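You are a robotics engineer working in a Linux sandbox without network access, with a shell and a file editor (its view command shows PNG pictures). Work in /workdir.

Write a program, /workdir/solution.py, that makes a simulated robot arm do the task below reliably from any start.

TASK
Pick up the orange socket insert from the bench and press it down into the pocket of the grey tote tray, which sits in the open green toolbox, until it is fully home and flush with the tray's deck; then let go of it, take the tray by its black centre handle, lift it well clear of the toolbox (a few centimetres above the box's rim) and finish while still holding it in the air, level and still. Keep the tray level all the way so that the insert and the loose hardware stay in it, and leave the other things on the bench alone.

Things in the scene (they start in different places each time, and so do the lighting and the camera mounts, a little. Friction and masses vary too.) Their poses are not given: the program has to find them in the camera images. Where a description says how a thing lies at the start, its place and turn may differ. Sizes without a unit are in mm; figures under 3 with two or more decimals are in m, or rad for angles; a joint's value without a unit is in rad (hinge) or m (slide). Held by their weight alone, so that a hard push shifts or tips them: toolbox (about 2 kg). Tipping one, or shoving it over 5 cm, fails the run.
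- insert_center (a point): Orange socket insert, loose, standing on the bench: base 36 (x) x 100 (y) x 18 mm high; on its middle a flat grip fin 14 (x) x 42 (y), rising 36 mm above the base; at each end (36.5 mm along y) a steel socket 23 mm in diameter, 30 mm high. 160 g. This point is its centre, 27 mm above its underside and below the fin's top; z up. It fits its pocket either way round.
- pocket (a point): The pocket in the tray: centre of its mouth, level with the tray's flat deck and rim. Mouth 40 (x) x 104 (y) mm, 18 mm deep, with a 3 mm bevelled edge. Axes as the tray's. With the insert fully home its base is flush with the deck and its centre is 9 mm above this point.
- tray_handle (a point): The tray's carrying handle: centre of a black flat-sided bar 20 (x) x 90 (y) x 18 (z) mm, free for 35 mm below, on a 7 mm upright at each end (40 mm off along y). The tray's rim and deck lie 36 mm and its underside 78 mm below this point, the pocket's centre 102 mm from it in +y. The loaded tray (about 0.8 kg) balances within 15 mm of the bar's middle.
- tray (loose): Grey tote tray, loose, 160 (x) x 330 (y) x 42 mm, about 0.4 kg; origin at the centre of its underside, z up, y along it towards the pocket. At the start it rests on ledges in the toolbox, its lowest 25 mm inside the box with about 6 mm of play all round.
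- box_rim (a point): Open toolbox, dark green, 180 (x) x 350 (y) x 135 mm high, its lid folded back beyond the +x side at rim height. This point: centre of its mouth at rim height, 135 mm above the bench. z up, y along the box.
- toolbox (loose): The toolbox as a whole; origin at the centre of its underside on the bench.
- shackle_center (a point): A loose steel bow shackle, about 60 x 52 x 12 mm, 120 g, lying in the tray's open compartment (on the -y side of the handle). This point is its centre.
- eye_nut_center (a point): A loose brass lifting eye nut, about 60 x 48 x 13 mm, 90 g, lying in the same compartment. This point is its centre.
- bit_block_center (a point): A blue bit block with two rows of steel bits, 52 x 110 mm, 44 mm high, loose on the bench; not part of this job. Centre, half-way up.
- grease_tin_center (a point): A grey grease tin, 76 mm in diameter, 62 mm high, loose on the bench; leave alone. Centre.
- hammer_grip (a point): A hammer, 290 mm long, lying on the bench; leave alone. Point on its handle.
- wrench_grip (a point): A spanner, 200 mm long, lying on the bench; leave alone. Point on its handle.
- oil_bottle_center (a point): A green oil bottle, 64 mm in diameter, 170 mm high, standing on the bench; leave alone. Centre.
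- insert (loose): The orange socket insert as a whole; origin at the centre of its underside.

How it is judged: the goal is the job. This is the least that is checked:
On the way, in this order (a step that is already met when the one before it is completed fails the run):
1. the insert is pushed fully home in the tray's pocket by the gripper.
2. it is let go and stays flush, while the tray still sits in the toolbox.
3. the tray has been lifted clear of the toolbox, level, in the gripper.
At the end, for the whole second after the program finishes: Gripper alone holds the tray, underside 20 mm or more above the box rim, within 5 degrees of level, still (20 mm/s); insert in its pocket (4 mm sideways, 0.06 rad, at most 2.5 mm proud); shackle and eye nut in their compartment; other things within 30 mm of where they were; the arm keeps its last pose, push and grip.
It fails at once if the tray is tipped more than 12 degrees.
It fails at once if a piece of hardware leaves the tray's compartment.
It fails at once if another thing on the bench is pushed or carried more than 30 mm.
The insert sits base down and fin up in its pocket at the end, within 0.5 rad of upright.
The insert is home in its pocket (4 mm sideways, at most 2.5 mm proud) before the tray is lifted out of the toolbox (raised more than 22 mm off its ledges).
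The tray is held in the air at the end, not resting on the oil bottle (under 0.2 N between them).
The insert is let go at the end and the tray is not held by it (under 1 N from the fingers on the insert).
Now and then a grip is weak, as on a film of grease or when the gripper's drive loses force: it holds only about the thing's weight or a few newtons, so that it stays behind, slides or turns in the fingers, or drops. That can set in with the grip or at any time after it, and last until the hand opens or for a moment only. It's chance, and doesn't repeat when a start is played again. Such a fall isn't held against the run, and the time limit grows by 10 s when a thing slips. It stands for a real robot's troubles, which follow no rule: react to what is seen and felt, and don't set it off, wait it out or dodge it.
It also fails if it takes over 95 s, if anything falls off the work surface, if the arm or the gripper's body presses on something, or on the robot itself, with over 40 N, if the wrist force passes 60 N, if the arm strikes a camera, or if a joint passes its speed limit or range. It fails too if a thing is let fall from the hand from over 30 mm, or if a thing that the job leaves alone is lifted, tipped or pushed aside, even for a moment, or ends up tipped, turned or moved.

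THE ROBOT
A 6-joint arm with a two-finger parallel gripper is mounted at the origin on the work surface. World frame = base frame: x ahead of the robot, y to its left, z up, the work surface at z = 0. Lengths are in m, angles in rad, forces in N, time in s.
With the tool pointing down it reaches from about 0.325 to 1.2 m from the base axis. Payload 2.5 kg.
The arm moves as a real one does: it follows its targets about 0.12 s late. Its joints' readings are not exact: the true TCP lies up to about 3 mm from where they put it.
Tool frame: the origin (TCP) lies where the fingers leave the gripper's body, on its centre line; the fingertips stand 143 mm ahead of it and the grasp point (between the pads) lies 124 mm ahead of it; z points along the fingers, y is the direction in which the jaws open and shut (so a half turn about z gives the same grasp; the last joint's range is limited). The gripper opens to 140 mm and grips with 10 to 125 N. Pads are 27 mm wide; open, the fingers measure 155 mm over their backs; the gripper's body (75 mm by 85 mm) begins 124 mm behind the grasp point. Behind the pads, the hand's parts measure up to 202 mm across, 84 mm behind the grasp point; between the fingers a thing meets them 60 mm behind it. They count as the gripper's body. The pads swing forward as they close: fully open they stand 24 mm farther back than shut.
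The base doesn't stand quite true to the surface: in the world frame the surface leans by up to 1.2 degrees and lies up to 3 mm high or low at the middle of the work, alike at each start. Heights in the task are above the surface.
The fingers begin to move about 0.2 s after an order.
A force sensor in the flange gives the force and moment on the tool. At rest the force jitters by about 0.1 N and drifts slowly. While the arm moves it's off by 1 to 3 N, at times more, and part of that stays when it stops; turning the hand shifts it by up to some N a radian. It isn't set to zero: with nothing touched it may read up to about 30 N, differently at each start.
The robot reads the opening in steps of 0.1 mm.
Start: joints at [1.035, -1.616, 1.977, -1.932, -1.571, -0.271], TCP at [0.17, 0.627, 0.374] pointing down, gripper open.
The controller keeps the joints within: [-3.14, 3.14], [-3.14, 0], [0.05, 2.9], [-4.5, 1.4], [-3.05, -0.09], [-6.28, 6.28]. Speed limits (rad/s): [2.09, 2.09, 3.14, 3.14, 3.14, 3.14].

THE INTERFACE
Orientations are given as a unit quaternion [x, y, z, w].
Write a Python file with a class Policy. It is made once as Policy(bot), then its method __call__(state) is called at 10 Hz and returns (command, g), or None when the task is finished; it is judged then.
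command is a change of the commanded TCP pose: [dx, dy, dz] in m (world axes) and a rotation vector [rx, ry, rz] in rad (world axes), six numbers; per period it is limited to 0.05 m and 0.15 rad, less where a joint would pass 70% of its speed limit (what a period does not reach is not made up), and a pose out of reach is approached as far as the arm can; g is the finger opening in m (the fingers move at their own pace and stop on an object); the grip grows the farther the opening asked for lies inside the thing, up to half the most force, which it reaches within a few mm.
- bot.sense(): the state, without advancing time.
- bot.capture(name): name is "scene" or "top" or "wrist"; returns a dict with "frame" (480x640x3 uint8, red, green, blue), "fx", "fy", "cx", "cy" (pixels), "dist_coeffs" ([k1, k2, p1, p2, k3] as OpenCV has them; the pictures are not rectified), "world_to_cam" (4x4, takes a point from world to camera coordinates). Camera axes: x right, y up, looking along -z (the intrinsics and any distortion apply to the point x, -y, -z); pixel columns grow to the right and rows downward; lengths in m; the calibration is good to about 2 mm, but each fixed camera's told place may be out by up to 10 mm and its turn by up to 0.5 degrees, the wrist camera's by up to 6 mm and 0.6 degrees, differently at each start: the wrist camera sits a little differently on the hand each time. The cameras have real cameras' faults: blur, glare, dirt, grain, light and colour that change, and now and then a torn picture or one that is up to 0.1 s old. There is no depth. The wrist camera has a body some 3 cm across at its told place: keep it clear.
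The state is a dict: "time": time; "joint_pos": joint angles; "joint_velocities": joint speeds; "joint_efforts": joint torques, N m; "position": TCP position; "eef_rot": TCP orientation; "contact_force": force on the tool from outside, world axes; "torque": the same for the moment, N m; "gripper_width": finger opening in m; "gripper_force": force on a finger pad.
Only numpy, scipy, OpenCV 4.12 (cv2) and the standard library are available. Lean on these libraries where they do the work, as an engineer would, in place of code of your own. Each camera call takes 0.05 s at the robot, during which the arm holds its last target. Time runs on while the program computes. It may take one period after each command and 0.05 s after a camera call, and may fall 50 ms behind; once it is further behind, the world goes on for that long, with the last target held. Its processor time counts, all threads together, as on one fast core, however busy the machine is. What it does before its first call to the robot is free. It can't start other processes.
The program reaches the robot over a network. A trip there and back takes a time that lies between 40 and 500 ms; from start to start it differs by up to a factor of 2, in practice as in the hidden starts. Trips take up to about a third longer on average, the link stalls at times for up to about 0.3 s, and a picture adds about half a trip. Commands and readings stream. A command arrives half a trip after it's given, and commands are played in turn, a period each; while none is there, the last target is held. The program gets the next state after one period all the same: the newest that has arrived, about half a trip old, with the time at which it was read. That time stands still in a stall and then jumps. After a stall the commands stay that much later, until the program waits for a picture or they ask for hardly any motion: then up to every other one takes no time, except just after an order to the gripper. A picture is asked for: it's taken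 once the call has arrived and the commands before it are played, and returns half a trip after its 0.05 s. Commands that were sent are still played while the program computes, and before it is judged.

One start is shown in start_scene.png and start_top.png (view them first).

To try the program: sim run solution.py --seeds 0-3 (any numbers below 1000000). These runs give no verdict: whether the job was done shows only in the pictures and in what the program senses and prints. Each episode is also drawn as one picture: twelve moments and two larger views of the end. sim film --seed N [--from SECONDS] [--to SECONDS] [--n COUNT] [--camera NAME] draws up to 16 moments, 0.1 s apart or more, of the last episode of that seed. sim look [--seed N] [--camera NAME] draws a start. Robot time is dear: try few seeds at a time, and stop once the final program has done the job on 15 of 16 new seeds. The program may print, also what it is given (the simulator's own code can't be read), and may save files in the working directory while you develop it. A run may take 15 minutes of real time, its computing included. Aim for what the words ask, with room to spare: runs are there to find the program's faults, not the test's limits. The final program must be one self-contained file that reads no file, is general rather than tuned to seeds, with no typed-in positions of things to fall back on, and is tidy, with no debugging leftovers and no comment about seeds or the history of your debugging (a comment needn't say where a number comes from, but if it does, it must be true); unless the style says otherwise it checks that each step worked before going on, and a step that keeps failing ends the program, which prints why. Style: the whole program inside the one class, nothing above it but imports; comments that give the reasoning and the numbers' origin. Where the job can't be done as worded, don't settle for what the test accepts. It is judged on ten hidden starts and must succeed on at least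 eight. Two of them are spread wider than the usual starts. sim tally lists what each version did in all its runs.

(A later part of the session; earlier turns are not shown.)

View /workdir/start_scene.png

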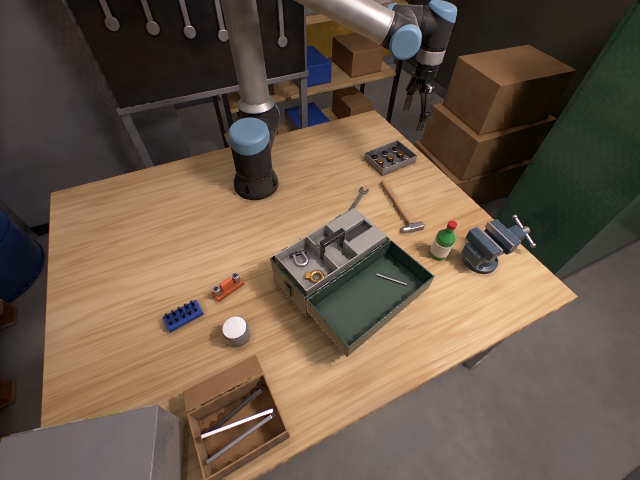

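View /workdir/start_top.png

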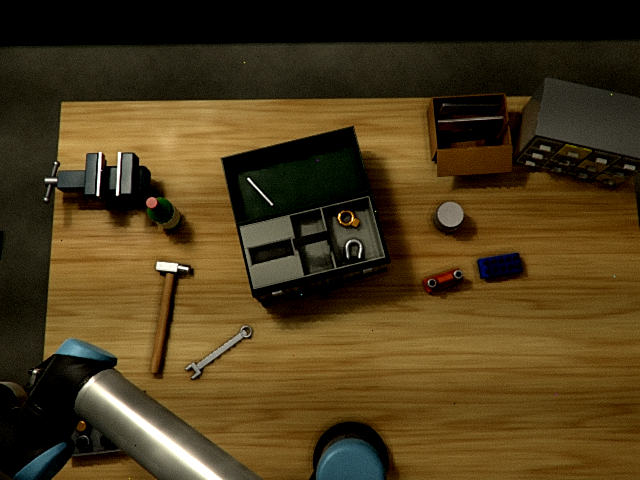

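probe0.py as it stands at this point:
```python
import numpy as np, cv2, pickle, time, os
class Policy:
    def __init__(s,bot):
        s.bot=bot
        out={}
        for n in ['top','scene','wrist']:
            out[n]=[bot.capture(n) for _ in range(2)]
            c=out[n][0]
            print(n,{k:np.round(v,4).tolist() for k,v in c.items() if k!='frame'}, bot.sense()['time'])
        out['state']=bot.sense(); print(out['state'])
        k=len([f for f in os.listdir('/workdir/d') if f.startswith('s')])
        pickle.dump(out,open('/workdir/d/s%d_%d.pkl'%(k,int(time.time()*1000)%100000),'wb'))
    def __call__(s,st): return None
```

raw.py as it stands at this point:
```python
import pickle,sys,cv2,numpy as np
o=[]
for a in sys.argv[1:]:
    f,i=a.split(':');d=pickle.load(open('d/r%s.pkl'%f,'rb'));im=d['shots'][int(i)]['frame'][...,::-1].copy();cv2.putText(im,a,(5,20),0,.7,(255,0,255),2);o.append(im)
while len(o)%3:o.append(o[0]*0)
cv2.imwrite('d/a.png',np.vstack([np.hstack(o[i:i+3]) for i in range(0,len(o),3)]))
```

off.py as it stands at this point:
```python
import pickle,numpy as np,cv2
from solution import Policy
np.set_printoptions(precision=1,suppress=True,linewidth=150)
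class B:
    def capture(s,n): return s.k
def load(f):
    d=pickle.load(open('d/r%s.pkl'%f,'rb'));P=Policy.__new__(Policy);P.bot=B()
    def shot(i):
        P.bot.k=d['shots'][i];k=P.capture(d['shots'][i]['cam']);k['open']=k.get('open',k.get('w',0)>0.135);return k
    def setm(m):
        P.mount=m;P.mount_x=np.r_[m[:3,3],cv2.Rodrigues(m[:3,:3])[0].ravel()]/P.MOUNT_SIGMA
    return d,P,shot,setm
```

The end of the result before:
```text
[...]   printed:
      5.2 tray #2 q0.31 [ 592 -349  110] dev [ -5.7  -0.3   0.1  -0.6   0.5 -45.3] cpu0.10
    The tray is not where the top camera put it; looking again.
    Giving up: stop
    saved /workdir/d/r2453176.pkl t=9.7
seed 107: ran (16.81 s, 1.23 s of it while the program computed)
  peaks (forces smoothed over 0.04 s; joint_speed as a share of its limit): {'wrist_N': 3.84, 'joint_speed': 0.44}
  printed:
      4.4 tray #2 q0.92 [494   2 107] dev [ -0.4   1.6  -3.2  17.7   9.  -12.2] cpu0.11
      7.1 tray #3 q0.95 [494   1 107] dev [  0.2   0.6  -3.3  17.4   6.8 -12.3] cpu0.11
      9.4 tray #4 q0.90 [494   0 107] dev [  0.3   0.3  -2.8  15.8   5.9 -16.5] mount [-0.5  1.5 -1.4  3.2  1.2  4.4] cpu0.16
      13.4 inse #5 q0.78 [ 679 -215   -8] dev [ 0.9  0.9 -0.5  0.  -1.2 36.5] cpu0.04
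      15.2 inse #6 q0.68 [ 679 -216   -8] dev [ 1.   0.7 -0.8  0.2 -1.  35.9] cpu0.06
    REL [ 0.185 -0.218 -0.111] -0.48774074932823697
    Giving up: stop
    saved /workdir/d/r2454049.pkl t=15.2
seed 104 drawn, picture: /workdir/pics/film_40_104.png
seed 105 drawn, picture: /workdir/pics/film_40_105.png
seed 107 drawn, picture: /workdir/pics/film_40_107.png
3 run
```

```bash
cd /workdir; mkdir -p st; cat > probe0.py <<'E'
import numpy as np, pickle, time
class Policy:
    def __init__(s,bot):
        sh=[dict(bot.capture(n),cam=n) for n in ['top','scene']]
        k=int(time.time()*1000)%100000000;print(k)
        pickle.dump(dict(shots=sh,fits=[]),open('/workdir/st/%d.pkl'%k,'wb'))
    def __call__(s,st): return None
E
sim run probe0.py --seeds 200-247 | grep -v peaks | tr -d '\n' | sed 's/seed /\n/g;s/: ran ([^)]*)  printed://g' > st/map.txt; wc -l st/map.txt; python3 raw.py 2453176:0 2453176:1 2454049:6
```

View /workdir/d/a.png

```text
48 st/map.txt
```

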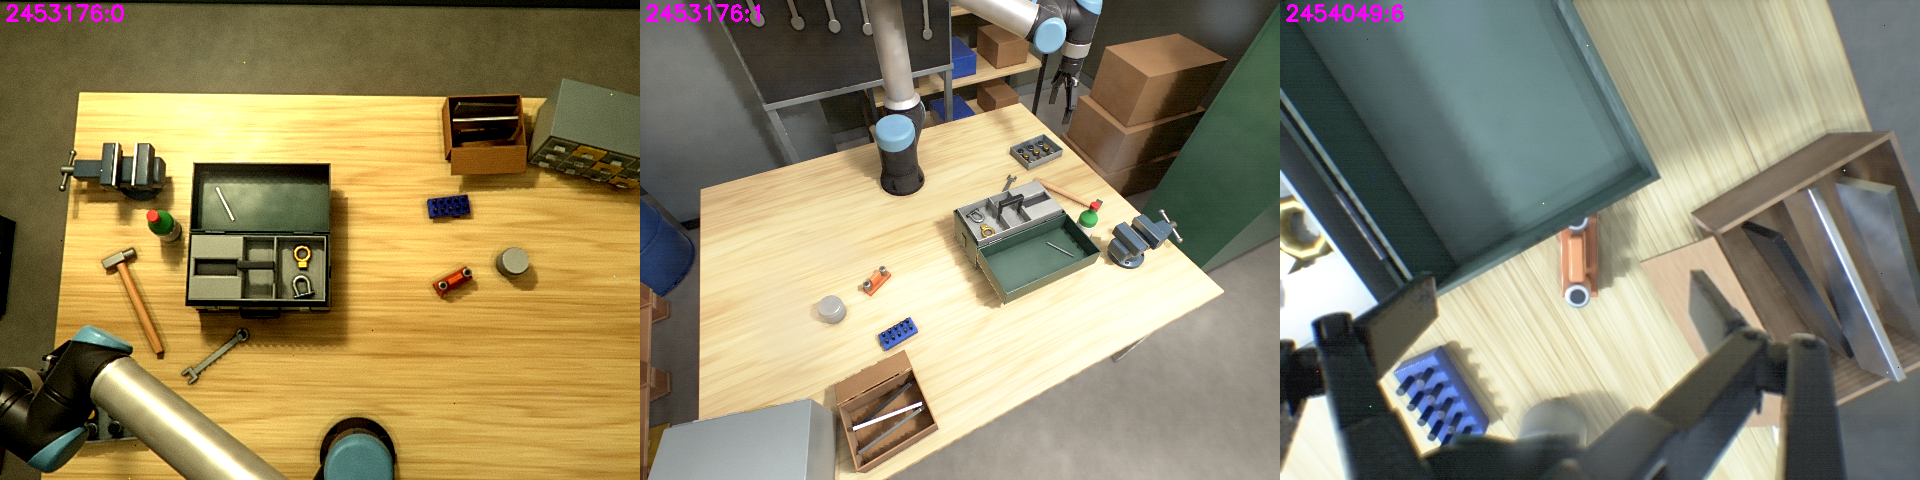

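```bash
cd /workdir; cat > t5.py <<'E'
from off import *
import glob
from multiprocessing import Pool
cv2.setNumThreads(1)
def foot(x,y): return np.select([(x>-90)&(x<270)&(abs(y)<175),(x>-125)&(x<305)&(abs(y)<210)],[0,1],np.nan)
def run(f):
    d=pickle.load(open(f,'rb'));P=Policy.__new__(Policy);P.bot=B();P.mount=np.eye(4);S=[]
    for i in (0,1):
        P.bot.k=d['shots'][i];k=P.capture(k if 0 else d['shots'][i]['cam']);rgb=cv2.GaussianBlur(k['frame'].astype(np.float32),(0,0),1.5)
        k['warm']=(rgb[...,0]-rgb[...,2])/np.median(rgb[...,0]);S.append(k)
    area=P.pose([.6,0,.11]);st=.008;yaws=np.radians(np.arange(0,360,5))
    g=P.contrast(np.log(P.plan_view(S[0],'grey',area,.04,(.4,.6),st)+12),P.toolbox_pattern,.37,st,yaws)
    def red(k):
        r=P.plan_view(k,'warm',area,.025,(.4,.6),st);return (r/np.median(r)).clip(0,1)
    w=P.contrast(red(S[0]),foot,.37,st,yaws);w2=P.contrast(red(S[1]),foot,.37,st,yaws)
    out=[];ref=None
    for sc in (g+2*w,g,g*0+w,g+2*w+w2):
        k,r,c=np.unravel_index(np.argmax(sc),sc.shape);ys,xs=np.mgrid[:sc.shape[1],:sc.shape[2]]
        if ref is None: ref=(k,r,c)
        k0,r0,c0=ref
        near=(np.hypot(ys-r0,xs-c0)*st<0.09)[None]&(abs((np.arange(72)-k0+36)%72-36)<=4)[:,None,None]
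        out.append(sc[near].max()/sc[~near].max())
    k,r,c=ref;box=P.pose([.6+(c-50)*st,(r-75)*st,0],[0,0,yaws[k]]);p=P.spot_insert(S[0],S[1],[]);rel=P.apply(np.linalg.inv(box),p)
    im=S[0]['frame'][...,::-1].copy();W=S[0]['world_to_cam']
    cv2.polylines(im,[P.project(S[0],W@box,np.array([[80,165,150],[-80,165,150],[-80,-165,150],[80,-165,150]])/1e3).astype(np.int32)],True,(255,0,255),2)
    cv2.circle(im,tuple(P.project(S[0],W,p[None]+[0,0,.03])[0].astype(int).tolist()),28,(255,255,0),2);cv2.putText(im,f[-9:-4],(150,360),0,1,(0,0,255),2)
    return f,np.array(out),box[:2,3],np.degrees(yaws[k]),p[:2],rel[:2],cv2.resize(im[80:380,140:600],None,fx=.55,fy=.55,interpolation=cv2.INTER_AREA)
if __name__=='__main__':
    fs=sorted(glob.glob('st/*.pkl'))+['d/r%s.pkl'%k for k in (2453176,2454049,2456906,2318624,2306181,2285601,2306882,2313273)]
    R=Pool(4).map(run,fs);np.set_printoptions(precision=2)
    for r in R: print(*r[:-1])
    o=[r[-1] for r in R];cv2.imwrite('d/a.png',np.vstack([np.hstack(o[i:i+8]) for i in range(0,56,8)]))
E
python3 t5.py
```

View /workdir/d/a.png

```text
st/24618496.pkl [1.45 1.49 0.99 1.38] [0.63 0.06] 5.0 [ 0.5  -0.17] [-0.15 -0.22]
st/24618532.pkl [1.47 1.5  1.   1.41] [0.58 0.01] 5.0 [ 0.43 -0.38] [-0.18 -0.38]
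st/24618533.pkl [1.44 1.45 1.   1.33] [0.53 0.17] 10.0 [ 0.61 -0.36] [-0.01 -0.53]
st/24618575.pkl [1.49 1.82 1.01 1.41] [0.56 0.19] 350.0 [0.66 0.55] [0.03 0.37]
st/24627308.pkl [1.45 1.69 0.99 1.35] [0.6  0.13] 355.0 [ 0.6  -0.19] [ 0.03 -0.31]
st/24627384.pkl [1.37 1.27 1.   1.34] [0.5  0.06] 350.0 [ 0.53 -0.47] [ 0.12 -0.52]
st/24627499.pkl [1.4  1.32 1.01 1.34] [0.51 0.04] 350.0 [ 0.53 -0.28] [ 0.07 -0.32]
st/24627572.pkl [1.26 1.22 1.02 1.24] [0.46 0.11] 5.0 [ 0.3 -0.3] [-0.2 -0.4]
st/24635941.pkl [1.28 1.35 1.   1.26] [0.55 0.07] 350.0 [ 0.62 -0.34] [ 0.13 -0.39]
st/24636249.pkl [1.58 1.55 1.01 1.46] [0.61 0.18] 5.0 [ 0.66 -0.27] [ 0.02 -0.46]
st/24636263.pkl [1.31 1.01 1.   1.24] [0.62 0.09] 345.0 [ 0.52 -0.27] [ 0.   -0.37]
st/24636306.pkl [1.15 1.1  0.98 1.21] [0.57 0.02] 5.0 [ 0.63 -0.29] [ 0.04 -0.31]
st/24646545.pkl [1.44 1.25 1.   1.45] [0.45 0.13] 10.0 [ 0.59 -0.27] [ 0.07 -0.41]
st/24647182.pkl [1.49 1.49 1.   1.35] [0.54 0.07] 10.0 [ 0.45 -0.4 ] [-0.18 -0.44]
st/24647345.pkl [1.49 1.31 1.   1.38] [0.47 0.14] 14.999999999999998 [ 0.55 -0.21] [-0.02 -0.36]
st/24647851.pkl [1.37 1.42 0.99 1.26] [0.5  0.07] 350.0 [ 0.56 -0.21] [ 0.11 -0.27]
st/24655534.pkl [1.24 1.18 0.95 1.36] [0.64 0.13] 5.0 [ 0.55 -0.27] [-0.12 -0.39]
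st/24655953.pkl [1.42 1.43 0.99 1.32] [0.56 0.14] 5.0 [ 0.39 -0.29] [-0.21 -0.41]
st/24656555.pkl [1.51 1.64 1.01 1.42] [0.56 0.03] 5.0 [ 0.53 -0.39] [-0.07 -0.42]
st/24657290.pkl [1.4  1.52 0.99 1.37] [0.47 0.  ] 14.999999999999998 [ 0.65 -0.25] [ 0.11 -0.29]
st/24664461.pkl [1.56 1.52 1.   1.5 ] [0.61 0.1 ] 345.0 [ 0.62 -0.32] [ 0.13 -0.41]
st/24664590.pkl [1.48 1.63 1.   1.59] [0.62 0.15] 14.999999999999998 [ 0.52 -0.2 ] [-0.19 -0.31]
st/24665066.pkl [1.04 1.09 0.97 1.19] [0.58 0.18] 5.0 [ 0.59 -0.4 ] [-0.05 -0.57]
st/24666523.pkl [1.39 1.3  1.01 1.41] [0.49 0.22] 345.0 [ 0.58 -0.42] [ 0.25 -0.6 ]
st/24672749.pkl [1.37 1.44 0.97 1.48] [0.65 0.07] 345.0 [ 0.45 -0.45] [-0.06 -0.55]
st/24673154.pkl [1.36 1.31 1.03 1.33] [0.52 0.1 ] 0.0 [ 0.56 -0.17] [ 0.04 -0.27]
st/24673325.pkl [1.62 1.45 1.   1.54] [0.64 0.02] 10.0 [ 0.62 -0.32] [-0.07 -0.33]
st/24674768.pkl [1.25 1.25 0.99 1.22] [0.48 0.14] 355.0 [ 0.56 -0.22] [ 0.12 -0.36]
st/24680754.pkl [1.28 1.63 0.97 1.38] [0.68 0.05] 350.0 [ 0.66 -0.25] [ 0.04 -0.29]
st/24681542.pkl [1.56 1.57 1.   1.44] [0.54 0.17] 345.0 [ 0.48 -0.5 ] [ 0.11 -0.66]
st/24681657.pkl [1.61 1.53 1.   1.5 ] [0.57 0.07] 350.0 [ 0.58 -0.29] [ 0.07 -0.35]
st/24683300.pkl [1.28 1.28 0.97 1.28] [0.67 0.16] 355.0 [ 0.58 -0.3 ] [-0.05 -0.47]
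st/24689206.pkl [1.65 1.54 1.01 1.47] [0.49 0.14] 350.0 [ 0.42 -0.32] [ 0.01 -0.46]
st/24690130.pkl [1.42 1.08 1.   1.35] [0.54 0.03] 14.999999999999998 [ 0.58 -0.35] [-0.06 -0.38]
st/24690309.pkl [1.45 1.35 1.   1.36] [0.5  0.18] 350.0 [ 0.57 -0.31] [ 0.15 -0.48]
st/24691884.pkl [1.55 1.46 1.01 1.42] [0.65 0.13] 345.0 [ 0.44 -0.35] [-0.08 -0.51]
st/24698431.pkl [1.18 1.04 1.01 1.24] [0.53 0.17] 10.0 [ 0.48 -0.52] [-0.17 -0.67]
st/24699170.pkl [1.37 0.92 1.   1.23] [0.56 0.22] 5.0 [ 0.56 -0.29] [-0.05 -0.5 ]
st/24699248.pkl [1.44 1.5  1.   1.37] [0.53 0.06] 345.0 [ 0.65 -0.18] [ 0.18 -0.2 ]
st/24700813.pkl [1.23 1.28 0.97 1.35] [0.53 0.05] 355.0 [ 0.4  -0.35] [-0.1  -0.41]
st/24706642.pkl [1.42 1.54 1.   1.32] [ 0.58 -0.01] 355.0 [ 0.53 -0.36] [-0.03 -0.36]
st/24707463.pkl [1.41 1.43 1.02 1.33] [0.52 0.08] 355.0 [ 0.38 -0.26] [-0.11 -0.35]
st/24707561.pkl [1.01 1.09 0.94 1.07] [0.53 0.27] 345.0 [ 0.54 -0.33] [ 0.16 -0.58]
st/24709305.pkl [1.61 1.47 1.   1.58] [0.6  0.16] 14.999999999999998 [ 0.65 -0.23] [-0.05 -0.39]
st/24715253.pkl [1.59 1.53 1.   1.46] [0.56 0.17] 5.0 [ 0.54 -0.26] [-0.05 -0.43]
st/24716579.pkl [1.35 1.48 1.   1.34] [0.57 0.18] 5.0 [ 0.56 -0.15] [-0.03 -0.33]
st/24716763.pkl [1.34 1.4  1.   1.26] [0.56 0.17] 345.0 [ 0.39 -0.28] [-0.05 -0.48]
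st/24718200.pkl [1.32 1.34 0.96 1.23] [0.62 0.02] 0.0 [ 0.56 -0.41] [-0.05 -0.43]
d/r2453176.pkl [1.09 0.86 1.04 1.13] [0.47 0.26] 0.0 [ 0.46 -0.24] [-0.01 -0.5 ]
d/r2454049.pkl [1.23 1.36 1.   1.19] [ 0.5  -0.02] 0.0 [ 0.67 -0.23] [ 0.18 -0.21]
d/r2456906.pkl [1.54 1.44 1.   1.46] [0.54 0.08] 345.0 [ 0.33 -0.26] [-0.12 -0.39]
d/r2318624.pkl [1.21 1.3  0.91 1.29] [0.63 0.02] 355.0 [ 0.5  -0.39] [-0.09 -0.42]
d/r2306181.pkl [1.52 1.46 1.02 1.41] [0.57 0.02] 5.0 [ 0.56 -0.26] [-0.03 -0.27]
d/r2285601.pkl [1.45 1.55 1.01 1.36] [0.58 0.18] 345.0 [ 0.61 -0.3 ] [ 0.15 -0.45]
d/r2306882.pkl [1.55 1.52 1.01 1.41] [0.6  0.15] 355.0 [ 0.48 -0.29] [-0.08 -0.45]
d/r2313273.pkl [1.62 1.44 1.   1.44] [0.59 0.04] 350.0 [ 0.5  -0.33] [-0.03 -0.38]
```

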